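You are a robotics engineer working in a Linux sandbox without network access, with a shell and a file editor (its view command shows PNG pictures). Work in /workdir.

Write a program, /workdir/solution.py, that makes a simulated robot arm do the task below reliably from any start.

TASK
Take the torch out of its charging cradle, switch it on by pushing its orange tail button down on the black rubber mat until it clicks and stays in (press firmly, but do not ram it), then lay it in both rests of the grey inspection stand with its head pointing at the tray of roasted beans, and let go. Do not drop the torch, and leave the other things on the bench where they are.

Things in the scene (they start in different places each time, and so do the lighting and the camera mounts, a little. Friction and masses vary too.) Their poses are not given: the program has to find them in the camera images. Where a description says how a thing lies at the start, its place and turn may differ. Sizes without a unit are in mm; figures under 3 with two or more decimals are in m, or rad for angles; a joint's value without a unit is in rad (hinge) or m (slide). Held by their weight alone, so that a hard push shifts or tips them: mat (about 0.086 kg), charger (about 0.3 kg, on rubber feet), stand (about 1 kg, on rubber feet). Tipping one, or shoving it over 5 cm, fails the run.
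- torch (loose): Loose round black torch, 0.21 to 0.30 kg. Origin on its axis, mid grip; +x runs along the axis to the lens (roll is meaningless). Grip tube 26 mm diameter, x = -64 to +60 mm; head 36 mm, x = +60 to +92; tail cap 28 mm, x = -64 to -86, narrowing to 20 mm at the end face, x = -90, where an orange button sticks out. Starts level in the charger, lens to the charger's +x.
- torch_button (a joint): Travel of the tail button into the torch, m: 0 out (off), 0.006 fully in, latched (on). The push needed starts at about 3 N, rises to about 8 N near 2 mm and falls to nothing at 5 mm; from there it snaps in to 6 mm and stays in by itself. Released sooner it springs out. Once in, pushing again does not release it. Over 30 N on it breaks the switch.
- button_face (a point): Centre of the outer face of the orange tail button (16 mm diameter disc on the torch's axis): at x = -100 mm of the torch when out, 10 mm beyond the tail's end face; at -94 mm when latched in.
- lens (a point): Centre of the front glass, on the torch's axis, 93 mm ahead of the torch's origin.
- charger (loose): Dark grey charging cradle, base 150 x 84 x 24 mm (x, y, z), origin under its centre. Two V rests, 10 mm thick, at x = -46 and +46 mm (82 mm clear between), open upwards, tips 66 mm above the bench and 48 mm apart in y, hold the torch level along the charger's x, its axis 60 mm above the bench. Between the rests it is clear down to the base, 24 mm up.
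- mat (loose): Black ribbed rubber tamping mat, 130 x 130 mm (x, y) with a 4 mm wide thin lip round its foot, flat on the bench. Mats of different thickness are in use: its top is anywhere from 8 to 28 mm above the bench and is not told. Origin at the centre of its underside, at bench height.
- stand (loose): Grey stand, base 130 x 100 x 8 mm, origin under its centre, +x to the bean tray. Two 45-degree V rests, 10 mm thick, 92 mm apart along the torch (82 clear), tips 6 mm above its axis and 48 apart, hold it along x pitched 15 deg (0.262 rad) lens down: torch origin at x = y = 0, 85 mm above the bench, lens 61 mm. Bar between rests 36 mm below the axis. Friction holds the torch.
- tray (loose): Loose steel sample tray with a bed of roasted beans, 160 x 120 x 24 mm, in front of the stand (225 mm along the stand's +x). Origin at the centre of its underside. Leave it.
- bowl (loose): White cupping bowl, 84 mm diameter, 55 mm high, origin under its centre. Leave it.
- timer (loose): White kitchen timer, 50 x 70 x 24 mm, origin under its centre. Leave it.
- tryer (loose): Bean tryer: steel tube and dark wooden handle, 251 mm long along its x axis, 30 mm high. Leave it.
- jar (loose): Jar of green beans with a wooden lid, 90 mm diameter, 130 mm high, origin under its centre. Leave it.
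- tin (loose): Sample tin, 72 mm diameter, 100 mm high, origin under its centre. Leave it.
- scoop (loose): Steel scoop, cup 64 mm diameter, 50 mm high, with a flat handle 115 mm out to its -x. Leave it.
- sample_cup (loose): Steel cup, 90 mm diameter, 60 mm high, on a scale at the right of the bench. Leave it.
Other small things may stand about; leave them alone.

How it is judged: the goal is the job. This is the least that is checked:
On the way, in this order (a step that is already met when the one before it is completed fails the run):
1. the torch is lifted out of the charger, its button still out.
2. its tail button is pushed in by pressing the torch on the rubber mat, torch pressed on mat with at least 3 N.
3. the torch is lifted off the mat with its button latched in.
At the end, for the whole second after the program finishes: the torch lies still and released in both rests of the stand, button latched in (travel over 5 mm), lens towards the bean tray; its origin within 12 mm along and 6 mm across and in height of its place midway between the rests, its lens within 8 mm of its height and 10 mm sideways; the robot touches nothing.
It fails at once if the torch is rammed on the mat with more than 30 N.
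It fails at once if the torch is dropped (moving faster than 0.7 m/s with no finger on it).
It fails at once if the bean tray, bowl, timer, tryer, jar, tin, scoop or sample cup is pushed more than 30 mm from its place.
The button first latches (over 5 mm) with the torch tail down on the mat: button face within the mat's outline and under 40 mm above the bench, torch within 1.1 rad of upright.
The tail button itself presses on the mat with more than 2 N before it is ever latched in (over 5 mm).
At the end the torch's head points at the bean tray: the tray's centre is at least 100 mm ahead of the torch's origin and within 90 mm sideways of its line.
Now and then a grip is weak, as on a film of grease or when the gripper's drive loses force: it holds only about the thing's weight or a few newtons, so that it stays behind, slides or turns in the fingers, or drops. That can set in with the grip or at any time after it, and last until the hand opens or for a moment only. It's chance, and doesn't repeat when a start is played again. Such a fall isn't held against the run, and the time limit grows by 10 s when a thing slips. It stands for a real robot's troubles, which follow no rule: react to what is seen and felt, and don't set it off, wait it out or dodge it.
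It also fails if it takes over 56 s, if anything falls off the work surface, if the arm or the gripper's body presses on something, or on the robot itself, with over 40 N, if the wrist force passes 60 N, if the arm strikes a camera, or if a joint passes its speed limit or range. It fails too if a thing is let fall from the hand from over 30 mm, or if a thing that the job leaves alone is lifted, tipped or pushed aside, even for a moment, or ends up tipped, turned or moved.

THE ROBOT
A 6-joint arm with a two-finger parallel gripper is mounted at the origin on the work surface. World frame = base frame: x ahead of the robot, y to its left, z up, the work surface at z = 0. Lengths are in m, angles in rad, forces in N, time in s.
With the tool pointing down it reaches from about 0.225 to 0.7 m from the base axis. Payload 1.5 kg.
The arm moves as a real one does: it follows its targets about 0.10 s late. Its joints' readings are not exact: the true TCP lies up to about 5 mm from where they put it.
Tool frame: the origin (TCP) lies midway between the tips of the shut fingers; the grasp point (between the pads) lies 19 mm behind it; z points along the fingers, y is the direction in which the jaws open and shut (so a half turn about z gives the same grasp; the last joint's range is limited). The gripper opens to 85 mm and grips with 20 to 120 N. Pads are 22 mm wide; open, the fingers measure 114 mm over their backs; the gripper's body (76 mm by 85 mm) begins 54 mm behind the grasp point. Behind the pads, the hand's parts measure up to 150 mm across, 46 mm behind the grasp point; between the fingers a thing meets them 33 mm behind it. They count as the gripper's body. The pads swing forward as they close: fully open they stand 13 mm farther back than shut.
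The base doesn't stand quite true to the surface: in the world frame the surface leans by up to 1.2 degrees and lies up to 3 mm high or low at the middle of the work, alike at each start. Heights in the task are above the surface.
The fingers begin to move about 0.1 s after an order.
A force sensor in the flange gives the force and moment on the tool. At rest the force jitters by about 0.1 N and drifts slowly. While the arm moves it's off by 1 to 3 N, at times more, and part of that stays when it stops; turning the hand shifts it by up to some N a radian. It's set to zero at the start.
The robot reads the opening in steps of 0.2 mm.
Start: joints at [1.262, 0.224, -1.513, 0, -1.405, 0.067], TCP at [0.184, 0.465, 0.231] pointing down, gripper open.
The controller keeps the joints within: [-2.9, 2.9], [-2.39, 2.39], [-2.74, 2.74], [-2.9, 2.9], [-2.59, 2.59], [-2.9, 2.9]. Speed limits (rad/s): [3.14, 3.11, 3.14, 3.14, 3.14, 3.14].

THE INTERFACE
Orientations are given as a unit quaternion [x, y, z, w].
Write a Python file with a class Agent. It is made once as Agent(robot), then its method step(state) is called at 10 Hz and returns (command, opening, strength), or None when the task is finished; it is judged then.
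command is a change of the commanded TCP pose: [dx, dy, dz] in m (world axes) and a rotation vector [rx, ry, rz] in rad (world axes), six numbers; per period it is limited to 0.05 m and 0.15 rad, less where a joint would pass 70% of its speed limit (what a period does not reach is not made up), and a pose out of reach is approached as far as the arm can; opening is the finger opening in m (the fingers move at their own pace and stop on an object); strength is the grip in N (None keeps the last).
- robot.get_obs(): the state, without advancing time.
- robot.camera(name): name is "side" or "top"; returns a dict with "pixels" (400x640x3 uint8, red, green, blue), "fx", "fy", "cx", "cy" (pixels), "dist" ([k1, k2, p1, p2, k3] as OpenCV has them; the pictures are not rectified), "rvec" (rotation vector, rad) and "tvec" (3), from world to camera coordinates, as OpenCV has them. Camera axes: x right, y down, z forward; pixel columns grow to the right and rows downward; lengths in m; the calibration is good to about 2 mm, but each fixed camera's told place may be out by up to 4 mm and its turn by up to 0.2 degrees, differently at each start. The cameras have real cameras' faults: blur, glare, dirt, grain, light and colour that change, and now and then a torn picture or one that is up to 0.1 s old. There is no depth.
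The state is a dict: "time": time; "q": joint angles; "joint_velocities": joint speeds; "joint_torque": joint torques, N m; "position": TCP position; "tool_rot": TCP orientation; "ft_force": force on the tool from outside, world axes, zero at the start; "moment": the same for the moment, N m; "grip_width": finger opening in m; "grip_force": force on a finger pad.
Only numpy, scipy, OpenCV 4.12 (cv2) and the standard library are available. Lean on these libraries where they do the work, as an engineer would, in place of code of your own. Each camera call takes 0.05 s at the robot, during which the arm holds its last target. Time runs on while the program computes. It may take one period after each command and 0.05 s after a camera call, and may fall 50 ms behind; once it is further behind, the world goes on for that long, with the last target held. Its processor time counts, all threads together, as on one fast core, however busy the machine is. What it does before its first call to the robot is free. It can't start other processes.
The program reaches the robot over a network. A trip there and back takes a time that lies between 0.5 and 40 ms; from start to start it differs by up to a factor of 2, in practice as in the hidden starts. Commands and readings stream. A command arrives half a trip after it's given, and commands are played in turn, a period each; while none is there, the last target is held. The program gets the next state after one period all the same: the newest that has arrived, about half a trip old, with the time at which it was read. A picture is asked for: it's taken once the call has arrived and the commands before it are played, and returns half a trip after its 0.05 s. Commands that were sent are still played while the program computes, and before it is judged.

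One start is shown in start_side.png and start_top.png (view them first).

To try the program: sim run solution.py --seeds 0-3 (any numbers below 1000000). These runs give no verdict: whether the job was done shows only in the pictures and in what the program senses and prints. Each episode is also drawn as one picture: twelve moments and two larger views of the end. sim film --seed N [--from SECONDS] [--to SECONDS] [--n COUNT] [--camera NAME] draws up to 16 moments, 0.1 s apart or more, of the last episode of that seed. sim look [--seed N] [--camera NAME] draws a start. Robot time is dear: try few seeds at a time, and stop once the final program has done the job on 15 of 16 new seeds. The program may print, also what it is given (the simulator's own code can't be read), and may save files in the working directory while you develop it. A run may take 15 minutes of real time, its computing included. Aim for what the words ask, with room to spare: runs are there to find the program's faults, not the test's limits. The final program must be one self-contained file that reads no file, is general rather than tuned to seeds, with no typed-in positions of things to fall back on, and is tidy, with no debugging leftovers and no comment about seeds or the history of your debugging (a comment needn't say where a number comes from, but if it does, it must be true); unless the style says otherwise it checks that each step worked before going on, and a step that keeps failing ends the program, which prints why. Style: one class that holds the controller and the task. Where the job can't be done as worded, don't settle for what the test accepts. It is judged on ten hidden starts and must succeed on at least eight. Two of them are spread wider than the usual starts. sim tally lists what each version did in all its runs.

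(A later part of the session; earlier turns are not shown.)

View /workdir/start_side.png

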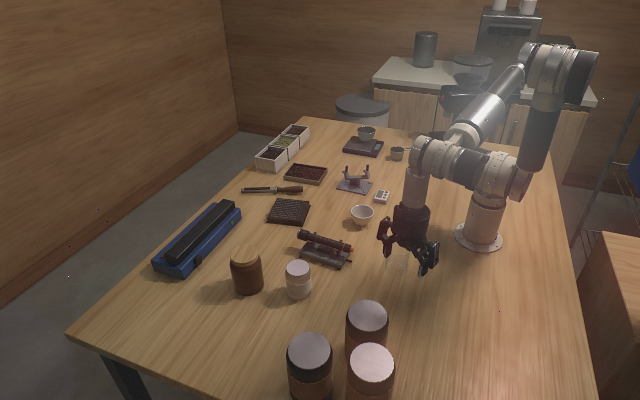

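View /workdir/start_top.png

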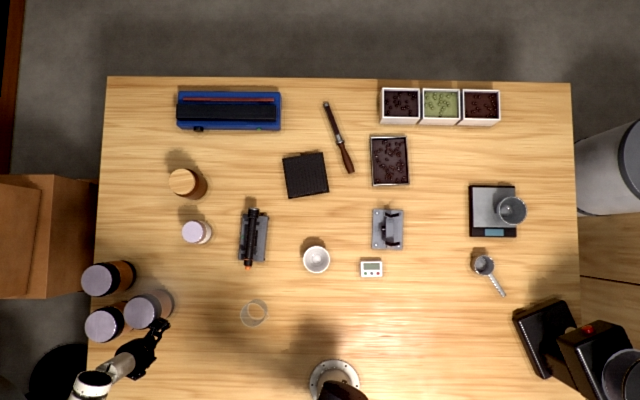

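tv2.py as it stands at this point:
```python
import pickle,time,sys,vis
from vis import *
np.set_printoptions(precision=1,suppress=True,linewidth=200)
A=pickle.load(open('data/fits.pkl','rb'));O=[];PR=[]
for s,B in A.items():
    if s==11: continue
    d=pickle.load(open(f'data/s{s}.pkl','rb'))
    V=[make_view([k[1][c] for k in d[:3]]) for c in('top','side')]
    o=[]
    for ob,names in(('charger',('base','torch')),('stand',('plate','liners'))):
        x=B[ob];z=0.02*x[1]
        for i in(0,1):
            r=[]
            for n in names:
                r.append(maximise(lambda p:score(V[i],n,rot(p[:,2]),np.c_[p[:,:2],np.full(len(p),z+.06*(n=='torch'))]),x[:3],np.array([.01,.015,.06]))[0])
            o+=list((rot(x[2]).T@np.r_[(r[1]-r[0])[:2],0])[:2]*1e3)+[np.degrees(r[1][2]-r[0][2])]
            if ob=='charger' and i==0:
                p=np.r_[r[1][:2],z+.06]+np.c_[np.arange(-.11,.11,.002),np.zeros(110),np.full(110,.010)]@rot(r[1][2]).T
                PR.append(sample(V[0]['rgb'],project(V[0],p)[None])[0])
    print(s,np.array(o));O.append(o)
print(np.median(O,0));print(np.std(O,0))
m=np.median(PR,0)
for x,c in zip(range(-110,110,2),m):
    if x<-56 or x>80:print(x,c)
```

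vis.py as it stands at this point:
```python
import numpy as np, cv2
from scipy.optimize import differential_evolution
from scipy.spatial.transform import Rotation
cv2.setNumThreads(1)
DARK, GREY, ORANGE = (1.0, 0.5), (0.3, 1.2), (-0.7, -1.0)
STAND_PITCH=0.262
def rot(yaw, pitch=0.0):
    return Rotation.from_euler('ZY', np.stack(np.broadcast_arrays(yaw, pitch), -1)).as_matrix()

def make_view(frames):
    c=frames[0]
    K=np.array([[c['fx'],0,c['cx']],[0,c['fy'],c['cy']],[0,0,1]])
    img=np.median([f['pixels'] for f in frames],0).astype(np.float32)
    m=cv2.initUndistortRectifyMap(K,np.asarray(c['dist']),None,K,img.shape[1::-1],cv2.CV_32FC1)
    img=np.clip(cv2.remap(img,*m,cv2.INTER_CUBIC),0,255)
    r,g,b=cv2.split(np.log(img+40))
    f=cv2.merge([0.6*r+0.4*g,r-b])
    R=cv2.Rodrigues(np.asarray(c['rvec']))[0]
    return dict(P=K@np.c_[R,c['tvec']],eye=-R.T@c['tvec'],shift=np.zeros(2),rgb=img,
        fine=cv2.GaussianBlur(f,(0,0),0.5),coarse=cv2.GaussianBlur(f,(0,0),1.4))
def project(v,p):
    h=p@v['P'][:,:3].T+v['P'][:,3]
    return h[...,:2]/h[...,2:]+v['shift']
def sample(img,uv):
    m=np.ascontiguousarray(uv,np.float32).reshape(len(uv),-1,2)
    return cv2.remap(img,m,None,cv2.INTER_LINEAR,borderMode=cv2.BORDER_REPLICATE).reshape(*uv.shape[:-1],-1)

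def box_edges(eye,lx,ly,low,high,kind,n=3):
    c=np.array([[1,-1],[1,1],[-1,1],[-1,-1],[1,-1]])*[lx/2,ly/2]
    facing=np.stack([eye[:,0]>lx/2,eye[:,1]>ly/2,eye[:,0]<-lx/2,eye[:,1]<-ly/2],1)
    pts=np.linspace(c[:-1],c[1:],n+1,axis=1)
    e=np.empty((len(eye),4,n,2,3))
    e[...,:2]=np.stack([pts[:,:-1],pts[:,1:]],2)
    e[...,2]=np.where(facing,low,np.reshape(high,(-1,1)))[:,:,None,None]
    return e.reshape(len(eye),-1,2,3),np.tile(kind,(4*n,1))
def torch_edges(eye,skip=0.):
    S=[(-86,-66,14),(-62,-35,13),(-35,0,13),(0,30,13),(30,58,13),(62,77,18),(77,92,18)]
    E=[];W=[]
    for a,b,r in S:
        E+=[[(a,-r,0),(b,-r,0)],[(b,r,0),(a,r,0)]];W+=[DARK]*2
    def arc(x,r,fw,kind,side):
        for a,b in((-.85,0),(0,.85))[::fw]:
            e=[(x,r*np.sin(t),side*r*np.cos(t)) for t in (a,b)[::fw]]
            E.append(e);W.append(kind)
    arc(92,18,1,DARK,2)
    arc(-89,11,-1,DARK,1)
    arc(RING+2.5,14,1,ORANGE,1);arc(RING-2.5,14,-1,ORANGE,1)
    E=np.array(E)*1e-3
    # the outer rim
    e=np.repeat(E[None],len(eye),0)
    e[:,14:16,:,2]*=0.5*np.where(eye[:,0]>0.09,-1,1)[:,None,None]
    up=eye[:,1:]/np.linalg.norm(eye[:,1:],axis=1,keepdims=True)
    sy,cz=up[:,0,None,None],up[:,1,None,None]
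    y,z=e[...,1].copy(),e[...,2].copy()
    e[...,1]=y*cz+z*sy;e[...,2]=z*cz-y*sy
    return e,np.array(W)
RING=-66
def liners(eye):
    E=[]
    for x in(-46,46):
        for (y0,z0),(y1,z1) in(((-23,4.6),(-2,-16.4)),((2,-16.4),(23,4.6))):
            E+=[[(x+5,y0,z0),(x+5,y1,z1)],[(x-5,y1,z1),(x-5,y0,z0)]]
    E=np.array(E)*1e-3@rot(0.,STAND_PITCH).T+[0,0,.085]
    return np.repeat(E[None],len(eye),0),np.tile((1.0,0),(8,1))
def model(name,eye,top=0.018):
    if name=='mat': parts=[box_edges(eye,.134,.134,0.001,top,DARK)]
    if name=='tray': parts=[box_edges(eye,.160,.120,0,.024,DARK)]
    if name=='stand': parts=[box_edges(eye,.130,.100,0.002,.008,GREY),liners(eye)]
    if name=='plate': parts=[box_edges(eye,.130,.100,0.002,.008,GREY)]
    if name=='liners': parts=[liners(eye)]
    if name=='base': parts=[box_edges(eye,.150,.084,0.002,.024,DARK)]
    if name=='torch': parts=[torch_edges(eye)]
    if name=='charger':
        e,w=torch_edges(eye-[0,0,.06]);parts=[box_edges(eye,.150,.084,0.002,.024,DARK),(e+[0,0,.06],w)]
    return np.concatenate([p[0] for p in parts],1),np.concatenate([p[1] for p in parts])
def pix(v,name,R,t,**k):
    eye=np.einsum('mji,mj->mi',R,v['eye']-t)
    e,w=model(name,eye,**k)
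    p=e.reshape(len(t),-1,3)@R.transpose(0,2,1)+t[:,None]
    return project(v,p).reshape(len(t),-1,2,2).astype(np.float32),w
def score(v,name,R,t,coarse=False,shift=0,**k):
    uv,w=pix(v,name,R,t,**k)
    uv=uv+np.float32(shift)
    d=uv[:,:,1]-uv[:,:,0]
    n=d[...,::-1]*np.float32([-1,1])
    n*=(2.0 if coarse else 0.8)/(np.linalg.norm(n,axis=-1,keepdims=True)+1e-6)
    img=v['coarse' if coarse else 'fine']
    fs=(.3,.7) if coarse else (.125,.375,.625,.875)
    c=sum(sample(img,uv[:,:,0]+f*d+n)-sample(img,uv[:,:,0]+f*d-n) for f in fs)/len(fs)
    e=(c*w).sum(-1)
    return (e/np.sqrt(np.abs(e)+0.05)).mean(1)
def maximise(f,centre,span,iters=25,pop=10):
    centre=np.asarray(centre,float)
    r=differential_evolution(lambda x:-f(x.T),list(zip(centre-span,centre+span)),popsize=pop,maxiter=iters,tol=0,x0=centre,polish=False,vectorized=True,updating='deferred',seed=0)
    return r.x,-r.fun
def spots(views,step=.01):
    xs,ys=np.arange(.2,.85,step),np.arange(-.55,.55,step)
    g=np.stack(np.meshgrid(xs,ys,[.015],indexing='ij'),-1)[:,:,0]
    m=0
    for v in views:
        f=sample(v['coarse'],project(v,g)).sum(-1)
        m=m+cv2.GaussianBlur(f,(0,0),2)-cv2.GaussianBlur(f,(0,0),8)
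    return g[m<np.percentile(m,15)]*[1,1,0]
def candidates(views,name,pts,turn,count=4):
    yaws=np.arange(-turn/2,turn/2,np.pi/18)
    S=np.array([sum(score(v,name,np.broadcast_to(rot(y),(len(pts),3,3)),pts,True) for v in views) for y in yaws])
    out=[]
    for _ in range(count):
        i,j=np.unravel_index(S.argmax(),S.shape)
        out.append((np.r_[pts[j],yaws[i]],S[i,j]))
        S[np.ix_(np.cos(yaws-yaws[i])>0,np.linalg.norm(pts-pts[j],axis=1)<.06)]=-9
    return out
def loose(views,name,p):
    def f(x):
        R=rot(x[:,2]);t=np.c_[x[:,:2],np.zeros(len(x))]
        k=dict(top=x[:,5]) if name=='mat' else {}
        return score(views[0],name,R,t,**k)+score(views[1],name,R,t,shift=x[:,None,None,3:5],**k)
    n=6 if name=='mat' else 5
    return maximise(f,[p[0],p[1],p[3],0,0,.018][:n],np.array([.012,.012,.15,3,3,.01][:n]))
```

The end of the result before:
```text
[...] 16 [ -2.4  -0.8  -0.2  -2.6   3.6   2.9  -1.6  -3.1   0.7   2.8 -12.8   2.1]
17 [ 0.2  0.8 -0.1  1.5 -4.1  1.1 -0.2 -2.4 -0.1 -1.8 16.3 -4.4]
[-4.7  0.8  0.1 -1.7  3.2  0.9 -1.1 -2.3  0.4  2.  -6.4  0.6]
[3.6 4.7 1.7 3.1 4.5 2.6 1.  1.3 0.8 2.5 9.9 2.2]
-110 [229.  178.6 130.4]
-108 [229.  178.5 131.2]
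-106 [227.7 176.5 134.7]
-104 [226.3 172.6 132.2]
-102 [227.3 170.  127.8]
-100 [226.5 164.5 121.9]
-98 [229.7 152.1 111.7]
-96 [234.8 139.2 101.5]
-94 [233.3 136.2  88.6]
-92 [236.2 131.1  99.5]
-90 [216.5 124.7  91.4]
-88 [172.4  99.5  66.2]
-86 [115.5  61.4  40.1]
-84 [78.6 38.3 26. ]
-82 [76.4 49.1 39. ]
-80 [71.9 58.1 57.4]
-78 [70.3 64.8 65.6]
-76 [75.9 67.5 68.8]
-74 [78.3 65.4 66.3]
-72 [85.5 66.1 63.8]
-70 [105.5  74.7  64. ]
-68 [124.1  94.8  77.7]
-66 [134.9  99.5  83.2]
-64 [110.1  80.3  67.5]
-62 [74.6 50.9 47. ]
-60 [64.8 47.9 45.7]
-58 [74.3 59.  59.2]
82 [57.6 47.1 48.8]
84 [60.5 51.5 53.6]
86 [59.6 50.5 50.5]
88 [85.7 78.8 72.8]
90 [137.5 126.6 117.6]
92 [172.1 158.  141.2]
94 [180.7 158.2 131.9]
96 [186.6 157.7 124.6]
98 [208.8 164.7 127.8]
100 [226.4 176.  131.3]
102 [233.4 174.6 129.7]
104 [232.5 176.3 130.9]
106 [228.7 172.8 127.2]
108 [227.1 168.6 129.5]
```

```bash
cd /workdir; cat > tv3.py <<'E'
import pickle,time,sys,vis
from vis import *
np.set_printoptions(precision=1,suppress=True,linewidth=200)
A=pickle.load(open('data/fits.pkl','rb'));I=[];J=[]
for s,B in A.items():
    if s==11: continue
    d=pickle.load(open(f'data/s{s}.pkl','rb'))
    V=[make_view([k[1][c] for k in d[:3]]) for c in('top','side')]
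    for ob,n,L in(('charger','base',I),('stand','plate',J)):
        x=B[ob];z=0.02*x[1]
        r=maximise(lambda p:score(V[0],n,rot(p[:,2]),np.c_[p[:,:2],np.full(len(p),z)]),x[:3],np.array([.01,.015,.06]),40)[0]
        g=np.stack(np.meshgrid(np.arange(-.12,.12,.00025),np.arange(-.03,.03,.00025)[::-1],[0]),-1)[:,:,0]
        p=np.r_[r[:2],z+.06]+g@rot(r[2]).T if ob=='charger' else np.r_[r[:2],z+.085]+(g-[0,0,.008])@rot(r[2],.262).T
        im=sample(V[0]['rgb'],project(V[0],p)).astype(np.uint8)[...,::-1].copy()
        for X in((-100,-90,-64,60,92) if ob=='charger' else (-51,-41,41,51)): im[::6,(X+120)*4]=(0,255,0)
        im[120,::6]=(0,255,0)
        L.append(cv2.resize(im,None,fx=.8,fy=.6,interpolation=cv2.INTER_AREA))
cv2.imwrite('pics/m.png',np.hstack([np.vstack(I),np.vstack(J)]))
E
OMP_NUM_THREADS=1 python3 tv3.py
```

View /workdir/pics/m.png

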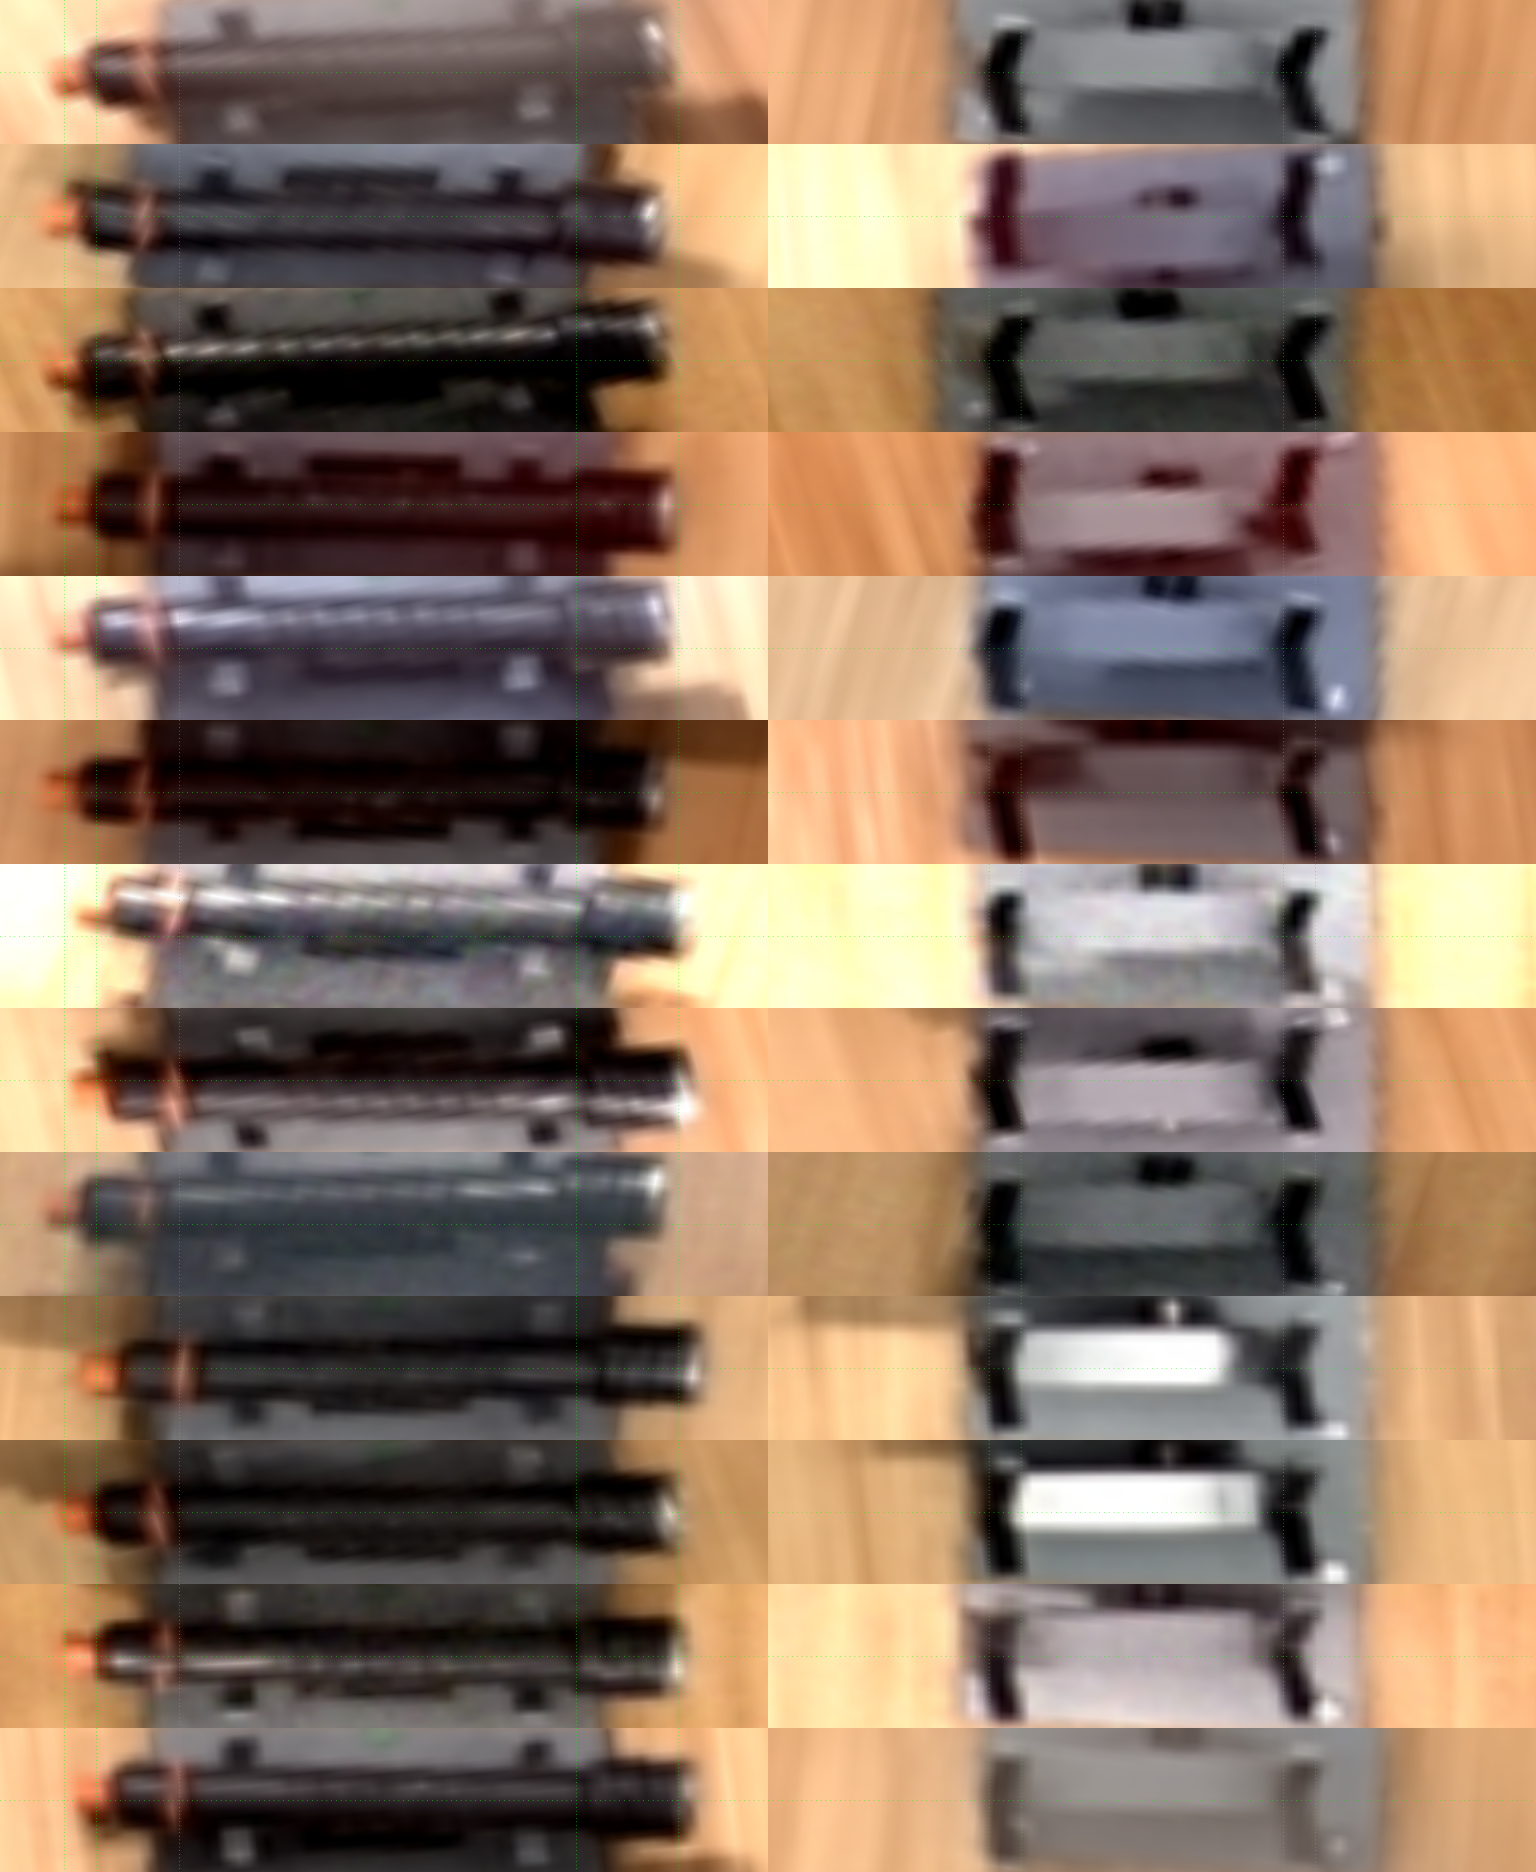

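```bash
cd /workdir; sed -i 's/^RING=-66/RING=-68/; s/arc(92,18,1,DARK,2)/arc(89,18,1,DARK,2)/; s/(77,92,18)/(75,88,18)/; s/(62,77,18)/(62,75,18)/; s/(-86,-66,14)/(-86,-71,14)/;s/\.150,\.084,0.002,.024,DARK/BX,BY,BZ,.024,BASE/g; s/^STAND_PITCH=0.262/STAND_PITCH=0.262;BASE=DARK;BX=.15;BY=.084;BZ=.002;OFF=40/; s/img+40/img+OFF/' vis.py
cat > tv2.py <<'E'
import pickle,time,sys,vis
from vis import *
np.set_printoptions(precision=1,suppress=True,linewidth=200)
A=pickle.load(open('data/fits.pkl','rb'))
for off,base,bx,by,bz,dark in [(40,DARK,.15,.084,.002,DARK),(40,(0,1.5),.15,.084,.002,DARK),(100,(.3,2),.15,.084,.002,(1,1)),(100,(.3,2),.15,.084,.008,(1,.3)),(15,(.1,1),.15,.084,.004,(.5,.5)),(100,(.3,2),.146,.08,.004,(1,1))]:
  vis.OFF,vis.BASE,vis.BX,vis.BY,vis.BZ,vis.DARK=off,base,bx,by,bz,dark;O=[]
  for s,B in A.items():
    if s==11: continue
    d=pickle.load(open(f'data/s{s}.pkl','rb'))
    V=[make_view([k[1][c] for k in d[:3]]) for c in('top','side')]
    x=B['charger'];z=0.02*x[1];r=[]
    for i in(0,1):
        for n in('torch','base'):
            r.append(maximise(lambda p:score(V[i],n,rot(p[:,2]),np.c_[p[:,:2],np.full(len(p),z+.06*(n=='torch'))]),x[:3],np.array([.012,.02,.08]),30)[0])
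    o=[]
    for a,b in((0,1),(2,3),(0,2)):o+=list((rot(x[2]).T@np.r_[(r[a]-r[b])[:2],0])[:2]*1e3)+[np.degrees(r[a][2]-r[b][2])]
    O.append(o)
  print(off,base,bx,bz,dark,np.median(O,0),np.std(O,0))
E
OMP_NUM_THREADS=1 python3 tv2.py
```

```text
40 (1.0, 0.5) 0.15 0.002 (1.0, 0.5) [-3.   0.8  0.5  0.2 -0.9  1.2 -1.6  3.8 -0.2] [3.6 4.3 1.8 3.1 7.5 2.4 3.6 4.4 0.7]
40 (0, 1.5) 0.15 0.002 (1.0, 0.5) [-3.1 -0.2 -0.   0.3  0.8 -0.4 -1.6  3.8 -0.2] [4.6 1.  1.1 3.6 7.8 1.5 3.6 4.4 0.7]
100 (0.3, 2) 0.15 0.002 (1, 1) [-3.2 -0.2 -0.1  0.4  2.6 -0.3 -1.9  4.  -0.1] [4.3 1.2 0.7 2.6 5.3 2.7 3.7 4.3 0.6]
100 (0.3, 2) 0.15 0.008 (1, 0.3) [-3.3 -0.  -0.2  1.2 -5.8  0.2 -1.8  3.6 -0.2] [4.4 1.3 1.  2.3 8.1 2.6 3.7 4.2 0.7]
15 (0.1, 1) 0.15 0.004 (0.5, 0.5) [-3.7 -0.5 -0.4  1.1  0.  -0.5 -1.9  3.9  0.1] [4.7 1.9 1.7 3.5 7.6 1.2 3.6 4.4 0.7]
100 (0.3, 2) 0.146 0.004 (1, 1) [-2.9 -0.1  0.3  0.2 -3.   0.2 -1.9  4.  -0.1] [3.4 1.  0.7 2.4 9.8 2.4 3.7 4.3 0.6]
```

```bash
cd /workdir; cat > solution.py <<'E'
"""Take the torch from its charger, click it on against the mat and lay it in the stand.

A pose is [x, y, z, yaw, pitch]: a turn about the vertical, then about the turned y axis
(positive pitch dips +x). The hand's pose is that of its grasp point, with z from the fingers
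to the wrist and y along the jaws, which always stay level. Things are found by fitting their
3D outlines to the edges in both cameras; contacts are found with the force sensor.
"""
import cv2
import numpy as np
from scipy.optimize import differential_evolution, least_squares
from scipy.spatial.transform import Rotation

PERIOD = 0.1
UP = np.array([0.0, 0.0, 1.0, 0.0, 0.0])

# Hand
TOOL_TO_HAND = np.diag([1.0, -1.0, -1.0])
TIP_AHEAD = 0.019               # finger tips ahead of the grasp point
WRIST_BEHIND = 0.29             # wrist joint behind the grasp point
WRIST_REACH = 0.72              # largest comfortable distance of the wrist from the base axis
MAX_TWIST = 2.7                 # yaw of the hand off the radial direction
OPENING = 0.060
GRIP = 80.0
LEAN = 0.35                     # the hand leans towards the head, to stay high during the press
GRIP_AT = 0.008                 # place of the grip along the torch
SPEED, TURN_SPEED = 0.25, 0.8   # mean speeds of free moves
COLLISION_FORCE = 22.0

# Things
TUBE_WIDTH = 0.026
BUTTON_AT = 0.100
CHARGER_AXIS = 0.060
STAND_AXIS, STAND_PITCH = 0.085, 0.262
TRAY_AHEAD = 0.225

# Press
PRESS_AZIMUTH = 0.85            # off radial: clear of the wrist singularity, seen by the side camera
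PRESS_SLOPE = 0.5               # least downward slope of the hand
PRESS_FORCE = 13.0              # more than the button can bear before it latches

# Weights of (brightness, orangeness) in the step from inside an edge to outside it
BLACK, GREY, ORANGE, LINER = (1.0, 0.8), (0.3, 2.0), (-0.7, -1.2), (1.3, 0.0)


class Agent:
    """Controller and task. The task is a generator that yields one command per period."""

    def __init__(self, robot):
        cv2.setNumThreads(1)
        self.robot = robot
        self.state = None
        self.opening = 0.085
        self.holding = False
        self.switched_on = False
        self.offset = np.zeros(3)       # torch origin in the hand's frame
        self.lean = 0.0                 # pitch of the hand less pitch of the torch
        self.side_shift = np.zeros(2)   # pixels, brings the side camera in line with the top one
        self.slope = np.zeros(2)        # of the bench
        self.task = self.run()

    def step(self, state):
        self.state = state
        command = next(self.task, None)
        return None if command is None else (command, self.opening, GRIP)

    def report(self, text):
        print(f"{self.state['time']:5.1f} s  {text}")

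    # ------------------------------------------------------------------ task

    def run(self):
        self.home = self.hand()
        yield from self.wait(1)
        torch = self.survey()
        yield from self.pick(torch)
        yield from self.switch_on()
        yield from self.lay_in_stand()
        self.look()

    def pick(self, torch):
        along = GRIP_AT
        point = torch[:3] + self.frame(torch)[:, 0] * along
        room = (WRIST_REACH - np.hypot(*point[:2])) / WRIST_BEHIND
        lean = float(np.clip(room - torch[4], 0.0, LEAN))
        grasp = np.r_[point, torch[3], torch[4] + lean]
        grasp[:3] += 0.002 * self.frame(grasp)[:, 2]
        back = np.r_[self.frame(grasp)[:, 2], 0, 0]
        self.opening = OPENING
        yield from self.move(grasp + 0.04 * back + 0.08 * UP, exact=False)
        yield from self.move(grasp + 0.04 * back)
        yield from self.move(grasp, speed=0.08)
        self.opening = 0.0
        yield from self.wait(7)
        self.report(f"width {self.state['grip_width']}")
        self.hold(torch)
        self.holding = True
        yield from self.move(self.hand() + 0.09 * UP, speed=0.12, exact=False)
        self.look()

    def switch_on(self):
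        yaw = np.arctan2(self.mat[1], self.mat[0]) + PRESS_AZIMUTH
        pitch = -np.pi / 2 + max(0.0, PRESS_SLOPE - self.lean)
        axis = self.frame([0, 0, 0, yaw, pitch])[:, 0]
        touch = np.r_[self.mat[:3] + BUTTON_AT * axis, yaw, pitch]
        yield from self.move(self.hand_for(touch + 0.08 * UP), exact=False)
        self.look()
        yield from self.move(self.hand_for(touch + np.r_[0.018 * axis, 0, 0]), speed=0.1)
        yield from self.wait(2)
        yield from self.touch(-axis, 0.04, 0.008, PRESS_FORCE)
        yield from self.wait(4)
        yield from self.move(self.hand() + 0.08 * UP, speed=0.1, exact=False)
        self.look()

    def lay_in_stand(self):
        seat = self.stand + [0, 0, STAND_AXIS, 0, STAND_PITCH]
        yield from self.move(self.hand_for(seat + 0.085 * UP), exact=False)
        yield from self.move(self.hand_for(seat + 0.04 * UP), speed=0.1)
        self.look()
        yield from self.move(self.hand_for(seat + 0.014 * UP), speed=0.06)
        yield from self.wait(2)
        yield from self.touch(-UP[:3], 0.03, 0.008, 3.0)
        yield from self.wait(3)
        self.report(f"{self.torch_in_hand() - seat}")
        self.holding = False
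        for self.opening in np.linspace(TUBE_WIDTH, OPENING, 8):
            yield from self.wait(1)
        yield from self.wait(2)
        hand = self.hand()
        yield from self.move(hand + np.r_[0.05 * self.frame(hand)[:, 2], 0, 0], speed=0.1, exact=False)
        yield from self.move(self.hand() + 0.1 * UP, exact=False)

    # ---------------------------------------------------------------- motion

    @staticmethod
    def frame(pose):
        """Rotation matrix of a pose, or of each of many."""
        return Rotation.from_euler("ZY", np.asarray(pose, float)[..., 3:5]).as_matrix()

    @staticmethod
    def wrap(angle):
        return (angle + np.pi) % (2 * np.pi) - np.pi

    def hand_frame(self):
        return Rotation.from_quat(self.state["tool_rot"]).as_matrix() @ TOOL_TO_HAND

    def hand(self):
        """The measured pose of the hand."""
        frame = self.hand_frame()
        return np.r_[self.state["position"] + TIP_AHEAD * frame[:, 2],
                     np.arctan2(-frame[0, 1], frame[1, 1]), np.arctan2(-frame[2, 0], frame[2, 2])]

    def hold(self, torch):
        """Note where the torch, now at this pose, sits in the hand."""
        hand = self.hand()
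        self.offset = self.frame(hand).T @ (torch[:3] - hand[:3])
        self.lean = hand[4] - torch[4]

    def hand_for(self, torch):
        """The pose of the hand that puts the held torch at this pose."""
        hand = torch + [0, 0, 0, 0, self.lean]
        hand[:3] -= self.frame(hand) @ self.offset
        return hand

    def torch_in_hand(self):
        hand = self.hand()
        return hand + np.r_[self.frame(hand) @ self.offset, 0, -self.lean]

    def force(self):
        return np.asarray(self.state["ft_force"])

    def send(self, command):
        yield command
        if self.holding and self.state["grip_width"] < TUBE_WIDTH / 2:
            self.holding = False
            raise RuntimeError("the torch slipped out of the fingers")

    def wait(self, periods):
        for _ in range(periods):
            yield from self.send(np.zeros(6))

    def move(self, goal, speed=SPEED, exact=True):
        """Move the hand straight to a pose, and correct what is left over."""
        for _ in range(3):
            yield from self.glide(goal, speed)
            error = goal - self.hand()
            miss = max(np.linalg.norm(error[:3]), 0.1 * np.abs(self.wrap(error[3:])).max())
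            if miss < (0.0015 if exact else 0.012):
                return
        if miss > 0.012:
            raise RuntimeError("the arm cannot reach the pose it needs")

    def glide(self, goal, speed):
        start, force = self.hand(), self.force()
        change = goal - start
        # Turn the way that keeps the last joint within its range.
        bearing = np.arctan2([start[1], goal[1]], [start[0], goal[0]])
        change[3] = np.diff(self.wrap([start[3], goal[3]] - bearing) + bearing)[0]
        time = max(np.linalg.norm(change[:3]) / speed, np.linalg.norm(change[3:]) / TURN_SPEED)
        s = np.linspace(0, 1, int(np.ceil(max(time, np.sqrt(0.5 * time)) / PERIOD)) + 1)
        path = start + np.outer(s * s * (3 - 2 * s), change)
        frames = self.frame(path)
        frames[0] = self.hand_frame()
        shifts = np.diff(path[:, :3] - TIP_AHEAD * frames[:, :, 2], axis=0)
        turns = Rotation.from_matrix(frames[1:] @ frames[:-1].transpose(0, 2, 1)).as_rotvec()
        for command in np.c_[shifts, turns]:
            yield from self.send(command)
            if np.linalg.norm(self.force() - force) > COLLISION_FORCE:
                yield from self.send(-command)
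                raise RuntimeError("the hand ran into something")
        yield from self.wait(3)

    def touch(self, direction, distance, speed, limit):
        """Creep along a direction until the force against it passes the limit; say if it did."""
        zero = self.force()
        for _ in range(int(distance / (speed * PERIOD))):
            yield from self.send(np.r_[direction * speed * PERIOD, 0, 0, 0])
            if (zero - self.force()) @ direction > limit:
                return True
        return False

    # ---------------------------------------------------------------- vision

    def look(self):
        """The top and the side view, each the median of three pictures."""
        return [self.view([self.robot.camera(name) for _ in range(3)], shift)
                for name, shift in (("top", np.zeros(2)), ("side", self.side_shift))]

    @staticmethod
    def view(shots, shift):
        """Undistorted maps of brightness and orangeness, with the camera's projection."""
        shot = shots[0]
        matrix = np.array([[shot["fx"], 0, shot["cx"]], [0, shot["fy"], shot["cy"]], [0, 0, 1]])
        a, b, c = (s["pixels"] for s in shots)
        median = np.maximum(np.minimum(a, b), np.minimum(np.maximum(a, b), c))
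        maps = cv2.initUndistortRectifyMap(matrix, np.asarray(shot["dist"]), None, matrix,
                                           median.shape[1::-1], cv2.CV_32FC1)
        image = cv2.remap(median, *maps, cv2.INTER_CUBIC).astype(np.float32)
        red, green, blue = cv2.split(np.log(image + 100))
        features = cv2.merge([0.6 * red + 0.4 * green, red - blue])
        turn = cv2.Rodrigues(np.asarray(shot["rvec"]))[0]
        return {"projection": matrix @ np.c_[turn, shot["tvec"]], "eye": -turn.T @ shot["tvec"],
                "shift": shift, "fine": cv2.GaussianBlur(features, (0, 0), 0.5),
                "coarse": cv2.GaussianBlur(features, (0, 0), 1.4)}

    @staticmethod
    def project(view, points):
        scaled = points @ view["projection"][:, :3].T + view["projection"][:, 3]
        return (scaled[..., :2] / scaled[..., 2:] + view["shift"]).astype(np.float32)

    @staticmethod
    def sample(image, pixels):
        return cv2.remap(image, pixels, None, cv2.INTER_LINEAR, borderMode=cv2.BORDER_REPLICATE)

    # An outline, for each of many eye points in the thing's own frame, is a set of edges that
    # run anticlockwise round the thing as seen from there, with the weights of each edge.

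    @staticmethod
    def box_outline(eye, length, width, height, kind):
        half = np.array([length, width]) / 2
        corners = np.array([[1, -1], [1, 1], [-1, 1], [-1, -1], [1, -1]]) * half
        points = np.linspace(corners[:-1], corners[1:], 4, axis=1)
        facing = np.c_[eye[:, :2] > half, eye[:, :2] < -half]
        edges = np.empty((len(eye), 4, 3, 2, 3))
        edges[..., :2] = np.stack([points[:, :-1], points[:, 1:]], axis=2)
        edges[..., 2] = np.where(facing, 0.002, np.reshape(height, (-1, 1)))[:, :, None, None]
        return edges.reshape(len(eye), 12, 2, 3), np.tile(kind, (12, 1))

    def charger_outline(self, eye):
        return self.box_outline(eye, 0.150, 0.084, 0.024, GREY)

    def tray_outline(self, eye):
        return self.box_outline(eye, 0.160, 0.120, 0.024, BLACK)

    def mat_outline(self, eye, height=0.018):
        return self.box_outline(eye, 0.134, 0.134, height, BLACK)

    def stand_outline(self, eye):
        """The base plate and the black liners of the two V rests."""
        plate, weights = self.box_outline(eye, 0.130, 0.100, 0.008, GREY)
        liners = []
        for x in (-46, 46):
            for a, b in (((-23, 4.6), (-2, -16.4)), ((2, -16.4), (23, 4.6))):
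                liners += [[(x + 5, *a), (x + 5, *b)], [(x - 5, *b), (x - 5, *a)]]
        liners = 1e-3 * np.array(liners) @ self.frame([0, 0, 0, 0, STAND_PITCH]).T
        liners = np.broadcast_to(liners + [0, 0, STAND_AXIS], (len(eye), 8, 2, 3))
        return np.concatenate([plate, liners], axis=1), np.r_[weights, np.tile(LINER, (8, 1))]

    @staticmethod
    def torch_outline(eye):
        """The flanks, the two ends of the black body and the orange ring on the tail cap."""
        edges, weights = [], []
        for a, b, r in ((-86, -71, 14), (-64, -42, 13), (-42, -20, 13), (30, 58, 13),
                        (62, 75, 18), (75, 88, 18)):
            edges += [[(a, -r, 0), (b, -r, 0)], [(b, r, 0), (a, r, 0)]]
            weights += [BLACK] * 2
        for x, r, way, kind in ((89, 18, 1, BLACK), (-89, 11, -1, BLACK),
                                (-65.5, 14, 1, ORANGE), (-70.5, 14, -1, ORANGE)):
            arc = [(x, way * r * np.sin(t), r * np.cos(t)) for t in (-0.85, 0, 0.85)]
            edges += [arc[:2], arc[1:]]
            weights += [kind] * 2
        edges = np.repeat(1e-3 * np.array(edges)[None], len(eye), axis=0)
        edges[eye[:, 0] > 0.089, 12:14, :, 2] *= -1     # seen from the front, the far rim bounds it
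        roll = Rotation.from_rotvec(np.outer(np.arctan2(eye[:, 1], eye[:, 2]), [1, 0, 0]))
        return edges @ roll.as_matrix()[:, None], np.array(weights)

    def edge_pixels(self, view, outline, poses):
        frames = self.frame(poses)
        edges, weights = outline(np.einsum("mji,mj->mi", frames, view["eye"] - poses[:, :3]))
        points = edges.reshape(len(poses), -1, 3) @ frames.transpose(0, 2, 1) + poses[:, None, :3]
        return self.project(view, points).reshape(len(poses), -1, 2, 2), weights

    def score(self, views, outline, poses, coarse=False, shift=0.0):
        """How well the outline, at each of the poses, lies on edges in the views."""
        total = 0.0
        for view in views:
            pixels, weights = self.edge_pixels(view, outline, poses)
            start, run = pixels[:, :, 0] + np.float32(shift), pixels[:, :, 1] - pixels[:, :, 0]
            out = run[..., ::-1] * np.float32([-1, 1])
            out *= (2.0 if coarse else 0.8) / (np.hypot(out[..., :1], out[..., 1:]) + 1e-6)
            image = view["coarse" if coarse else "fine"]
            points = [start + f * run for f in ((0.3, 0.7) if coarse else (0.17, 0.5, 0.83))]
            steps = sum(self.sample(image, p + out) - self.sample(image, p - out) for p in points)
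            contrast = np.einsum("mek,ek->me", steps, weights) / len(points)
            total = total + (contrast / np.sqrt(np.abs(contrast) + 0.03)).mean(axis=1)
        return total

    @staticmethod
    def maximise(function, centre, span, rounds=25):
        """The best point within centre +- span of a function of many points, and its value."""
        result = differential_evolution(
            lambda x: -function(centre + x.T * span), [(-1, 1)] * len(centre), popsize=10,
            x0=np.zeros(len(centre)), maxiter=rounds, tol=0, polish=False, vectorized=True,
            updating="deferred", rng=0)
        return centre + result.x * span, -result.fun

    def bench(self, xy):
        """Height of the bench."""
        return (xy - [0.5, 0.0]) @ self.slope

    def on_bench(self, places, height=0.0):
        """Level poses from rows of x, y, yaw."""
        places = np.atleast_2d(places)
        return np.c_[places[:, :2], self.bench(places[:, :2]) + height, places[:, 2],
                     np.zeros(len(places))]

    def peaks(self, views, outline, spots, yaws, count, height=0.0):
        """The best few distinct places of an outline among all spots and yaws."""
        places = np.array([np.c_[spots, np.full(len(spots), yaw)] for yaw in yaws])
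        scores = np.concatenate([self.score(views, outline, self.on_bench(p, height), coarse=True)
                                 for p in places])
        places, found = places.reshape(-1, 3), []
        for _ in range(count):
            best = places[scores.argmax()]
            found.append(best)
            near = np.linalg.norm(places[:, :2] - best[:2], axis=1) < 0.04
            scores[near & (np.cos(places[:, 2] - best[2]) > 0)] = -np.inf
        return found

    def fit_loosely(self, views, outline, places):
        """The best fit near any of the places as x, y, yaw and the side view's pixel shift."""
        def agreement(x):
            poses = self.on_bench(x[:, :3])
            return (self.score(views[:1], outline, poses)
                    + self.score(views[1:], outline, poses, shift=x[:, None, 3:]))
        fits = [self.maximise(agreement, np.r_[place, 0, 0], [0.014, 0.014, 0.15, 4, 4.5])
                for place in places]
        return max(fits, key=lambda fit: fit[1])

    def loaded_charger_outline(self, eye):
        base, base_weights = self.charger_outline(eye)
        torch, torch_weights = self.torch_outline(eye - [0, 0, CHARGER_AXIS])
        return (np.concatenate([base, torch + [0, 0, CHARGER_AXIS]], axis=1),
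                np.r_[base_weights, torch_weights])

    def survey(self):
        """Find the charger, the mat and the stand, and return the pose of the torch."""
        views = self.first_views = self.look()
        grid = np.mgrid[0.2:0.9:0.01, -0.55:0.55:0.01, 0.015:0.02].transpose(1, 2, 3, 0)[:, :, 0]
        wood = sum(self.sample(v["coarse"], self.project(v, grid)).sum(axis=2) for v in views)
        wood = cv2.GaussianBlur(wood, (0, 0), 2) - cv2.GaussianBlur(wood, (0, 0), 8)
        spots = grid[wood < np.percentile(wood, 10)][:, :2]
        half_turn = np.arange(-np.pi / 2, np.pi / 2, np.pi / 16)

        def clear_of(*things):
            return spots[np.all([np.linalg.norm(spots - t[:2], axis=1) > 0.09 for t in things], 0)]

        # The stand faces one end of the tray; the pair is told from look-alikes together.
        near = np.mgrid[-0.032:0.033:0.008, -0.032:0.033:0.008].reshape(2, -1).T
        pairs = []
        for tray in self.peaks(views, self.tray_outline, spots, half_turn, 3):
            for yaw in (tray[2], tray[2] + np.pi):
                foot = tray[:2] - TRAY_AHEAD * np.array([np.cos(yaw), np.sin(yaw)])
                place, = self.peaks(views, self.stand_outline, foot + near,
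                                    yaw + np.linspace(-0.3, 0.3, 5), 1)
                value = (self.score(views, self.stand_outline, self.on_bench(place), True)
                         + self.score(views, self.tray_outline, self.on_bench(tray), True))
                pairs.append((value[0], tray, place))
        _, tray, place = max(pairs, key=lambda pair: pair[0])
        stand, stand_score = self.fit_loosely(views, self.stand_outline, [place])

        places = self.peaks(views, self.mat_outline, clear_of(tray, stand), half_turn[4:12], 2)
        mat, mat_score = self.fit_loosely(views, self.mat_outline, places)

        places = self.peaks(views, self.loaded_charger_outline, clear_of(tray, stand, mat),
                            half_turn, 2)
        places += [place + [0, 0, np.pi] for place in places]
        charger, charger_score = self.fit_loosely(views, self.loaded_charger_outline, places)
        self.report(f"{stand} {stand_score:.2f} {mat} {mat_score:.2f} {charger} {charger_score:.2f}")

        self.align_cameras(views, [stand, charger])
        self.stand = self.refine(views, self.stand_outline, self.on_bench(stand[:3])[0],
                                 [0.004, 0.004, 0.003, 0.04, 0])[0]
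        self.mat = self.on_bench(mat[:3])[0]
        height, _ = self.maximise(
            lambda x: self.score(views, lambda eye: self.mat_outline(eye, x[:, 2]),
                                 self.on_bench(np.c_[x[:, :2], np.full(len(x), mat[2])])),
            np.r_[mat[:2], 0.018], [0.004, 0.004, 0.010])
        self.mat[2] += height[2]
        self.charger = self.on_bench(charger[:3])[0]
        torch, value = self.refine(views, self.torch_outline, self.charger + CHARGER_AXIS * UP,
                                   [0.008, 0.004, 0.003, 0.03, 0])
        self.report(f"slope {self.slope} shift {self.side_shift} stand {self.stand} mat {self.mat} torch {torch} {value:.2f}")
        return torch

    def align_cameras(self, views, fits):
        """Split the side view's shifts at the fitted things into a camera error and bench slope."""
        top, side = views
        points = np.array([np.r_[fit[:2], 0.0] for fit in fits])
        shifts = np.array([fit[3:] for fit in fits])
        rays = (top["eye"] - points) / top["eye"][2]
        per_metre = (self.project(side, points + 0.01 * rays) - self.project(side, points)) / 0.01

        def residuals(x):
            heights = (points[:, :2] - [0.5, 0.0]) @ x[2:]
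            return np.r_[(x[:2] + heights[:, None] * per_metre - shifts).ravel() / 0.4,
                         x[:2] / 1.5, x[2:] / [0.008, 0.015]]
        best = least_squares(residuals, np.zeros(4)).x
        self.side_shift[:], self.slope = best[:2], best[2:]

    def refine(self, views, outline, pose, span):
        return self.maximise(lambda poses: self.score(views, outline, poses), pose, np.array(span))
E
cat > devtail.py <<'E'

import pickle as _p, time as _t, os as _o
np.set_printoptions(precision=4,suppress=True,linewidth=200)
_Base=Agent
class _R:
    def __init__(s,r,a): s.r=r;s.a=a
    def camera(s,n):
        c=s.r.camera(n); s.a.shots.append((n,s.a.state,c,s.a.offset.copy(),s.a.lean,s.a.holding)); return c
    def get_obs(s): return s.r.get_obs()
class Agent(_Base):
    def __init__(s,r):
        s.shots=[];s.log=[];s.fn='data/run%d.pkl'%_t.time_ns()
        super().__init__(_R(r,s))
    def save(s):
        _p.dump(dict(log=s.log,shots=s.shots,**{k:getattr(s,k,None) for k in('stand','mat','charger','slope','side_shift')}),open(s.fn,'wb'));print(s.fn)
    def step(s,st):
        try: c=super().step(st)
        except Exception:
            s.save();raise
        s.log.append((st,c))
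        if c is None: s.save()
        return c
E
cat > off.py <<'E'
import pickle,time,glob,numpy as np
from solution import *
np.set_printoptions(precision=3,suppress=True,linewidth=200)
class R:
    def __init__(s,d): s.d=d;s.n=0
    def camera(s,c): s.n+=1;return s.d[s.n%3][1][c]
for s in [0,1,2,3,5,8,9,11,12,13,14,15,16,17]:
    a=Agent(R(pickle.load(open(f'data/s{s}.pkl','rb'))));a.state={'time':s};t=time.process_time();a.survey();print('      cpu',round(time.process_time()-t,2))
E
OMP_NUM_THREADS=1 python3 off.py
```

```text
  0.0 s  [ 0.533 -0.217  0.134 -0.037  1.573] 1.11 [0.595 0.018 0.106 0.115 1.913] 1.20 [ 0.414  0.314 -0.284  0.379 -1.542] 0.79
  0.0 s  slope [-0.001  0.022] shift [0.122 0.568] stand [ 0.533 -0.217 -0.005  0.129  0.   ] mat [0.595 0.018 0.009 0.106 0.   ] torch [ 0.414  0.312  0.067 -0.289  0.   ] 0.86
      cpu 1.16
  1.0 s  [ 0.404  0.377 -0.049  0.739 -4.04 ] 1.12 [ 0.476  0.091  0.008  0.645 -0.877] 1.33 [ 0.564 -0.207  0.262  0.253  0.075] 0.93
  1.0 s  slope [-0.002  0.026] shift [ 0.422 -0.939] stand [ 0.404  0.374  0.01  -0.049  0.   ] mat [0.476 0.091 0.021 0.008 0.   ] torch [ 0.565 -0.209  0.054  0.261  0.   ] 1.01
      cpu 1.1
  2.0 s  [ 0.512 -0.203 -0.249  0.455 -0.271] 1.09 [ 0.688  0.063  0.086 -0.334 -0.234] 1.41 [ 0.534  0.225 -0.259  0.15  -2.011] 0.87
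  2.0 s  slope [0.    0.016] shift [ 0.25 -0.95] stand [ 0.512 -0.204 -0.004 -0.253  0.   ] mat [0.688 0.063 0.015 0.086 0.   ] torch [ 0.534  0.224  0.064 -0.257  0.   ] 0.90
      cpu 1.11
  3.0 s  [ 0.412  0.242 -0.202 -0.776 -1.829] 1.01 [ 0.601 -0.059  0.01  -0.692  0.035] 1.29 [ 0.443 -0.264  0.05  -0.813  0.441] 0.92
  3.0 s  slope [-0.001  0.018] shift [-0.798 -0.503] stand [ 0.413  0.241  0.005 -0.203  0.   ] mat [ 0.601 -0.059  0.016  0.01   0.   ] torch [ 0.442 -0.266  0.054  0.045  0.   ] 1.01
      cpu 1.16
  5.0 s  [ 0.438 -0.316  0.21  -0.874  0.643] 0.98 [ 0.567  0.026  0.124 -0.516  0.231] 1.42 [ 0.458  0.329 -0.158  0.016 -2.553] 0.88
  5.0 s  slope [-0.     0.021] shift [-0.493 -0.529] stand [ 0.439 -0.317 -0.006  0.199  0.   ] mat [0.567 0.026 0.012 0.124 0.   ] torch [ 0.458  0.328  0.067 -0.152  0.   ] 0.99
      cpu 1.3
  8.0 s  [ 0.432 -0.293 -0.083  0.584 -0.221] 1.01 [ 0.57  -0.119 -0.21   0.603 -0.572] 1.29 [ 0.432  0.275  0.165  0.684 -3.039] 0.89
  8.0 s  slope [-0.001  0.021] shift [ 0.552 -1.326] stand [ 0.432 -0.295 -0.006 -0.076  0.   ] mat [ 0.57  -0.119  0.016 -0.21   0.   ] torch [0.431 0.273 0.066 0.173 0.   ] 1.04
      cpu 1.29
  9.0 s  [ 0.403 -0.247 -0.009  0.075  2.261] 0.95 [ 0.589  0.022 -0.09   0.156  3.106] 1.19 [0.507 0.185 0.235 0.777 0.673] 0.82
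  9.0 s  slope [0.001 0.015] shift [0.374 1.411] stand [ 0.403 -0.247 -0.005 -0.013  0.   ] mat [ 0.589  0.022  0.008 -0.09   0.   ] torch [0.507 0.185 0.063 0.237 0.   ] 0.91
      cpu 1.12
 11.0 s  [ 0.49  -0.263 -0.211 -2.307 -0.108] 0.66 [ 0.576 -0.006  0.049 -2.575  0.387] 0.94 [ 0.587  0.242 -0.283 -2.102 -2.698] 0.69
 11.0 s  slope [0.002 0.022] shift [-2.203 -1.188] stand [ 0.49  -0.263 -0.006 -0.22   0.   ] mat [ 0.576 -0.006  0.008  0.049  0.   ] torch [ 0.586  0.241  0.065 -0.278  0.   ] 0.77
      cpu 1.13
 12.0 s  [ 0.43   0.223 -0.219 -0.212 -2.703] 1.05 [ 0.591 -0.024 -0.12  -0.706 -0.368] 1.24 [ 0.497 -0.253 -0.197 -0.755 -0.027] 0.84
 12.0 s  slope [-0.001  0.024] shift [-0.488 -1.154] stand [ 0.43   0.222  0.006 -0.221  0.   ] mat [ 0.591 -0.024  0.011 -0.12   0.   ] torch [ 0.498 -0.254  0.054 -0.201  0.   ] 0.98
      cpu 0.83
 13.0 s  [ 0.46  -0.162  0.193  1.192  0.12 ] 1.02 [ 0.523  0.052  0.161  2.087 -0.265] 1.28 [ 0.462  0.307  0.155  2.652 -2.838] 0.77
 13.0 s  slope [-0.001  0.024] shift [ 1.799 -0.689] stand [ 0.461 -0.162 -0.004  0.188  0.   ] mat [0.523 0.052 0.018 0.161 0.   ] torch [0.46  0.305 0.066 0.15  0.   ] 0.90
      cpu 0.9
 14.0 s  [ 0.442 -0.176 -0.039 -0.624 -0.518] 1.04 [ 0.552 -0.013  0.086 -0.712 -0.114] 1.27 [ 0.588  0.199  0.112 -0.847 -2.417] 0.88
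 14.0 s  slope [0.002 0.019] shift [-0.765 -1.278] stand [ 0.441 -0.177 -0.004 -0.039  0.   ] mat [ 0.552 -0.013  0.011  0.086  0.   ] torch [0.589 0.199 0.065 0.112 0.   ] 0.98
      cpu 1.11
 15.0 s  [ 0.408 -0.233 -0.088  0.39   0.123] 1.07 [0.597 0.017 0.019 0.178 0.602] 1.15 [ 0.451  0.217 -0.272  0.371 -1.606] 0.88
 15.0 s  slope [-0.     0.015] shift [ 0.335 -0.619] stand [ 0.408 -0.234 -0.004 -0.088  0.   ] mat [0.597 0.017 0.011 0.019 0.   ] torch [ 0.452  0.216  0.064 -0.27   0.   ] 0.97
      cpu 1.02
 16.0 s  [ 0.447 -0.261  0.008 -1.167 -0.362] 1.01 [ 0.623  0.01  -0.129  0.023 -2.69 ] 1.09 [ 0.572  0.161 -0.065 -1.681 -1.16 ] 0.80
 16.0 s  slope [0.001 0.008] shift [-1.394 -0.762] stand [ 0.447 -0.261 -0.002  0.005  0.   ] mat [ 0.623  0.01   0.024 -0.129  0.   ] torch [ 0.572  0.16   0.062 -0.062  0.   ] 0.86
      cpu 1.15
 17.0 s  [ 0.375 -0.316  0.059 -0.731 -0.255] 0.77 [ 0.496 -0.042 -0.146 -0.409 -0.573] 1.35 [ 0.546  0.278 -0.078 -0.246 -3.399] 0.86
 17.0 s  slope [0.001 0.023] shift [-0.583 -1.576] stand [ 0.374 -0.317 -0.007  0.06   0.   ] mat [ 0.496 -0.042  0.013 -0.146  0.   ] torch [ 0.546  0.276  0.066 -0.077  0.   ] 0.97
      cpu 1.03
```

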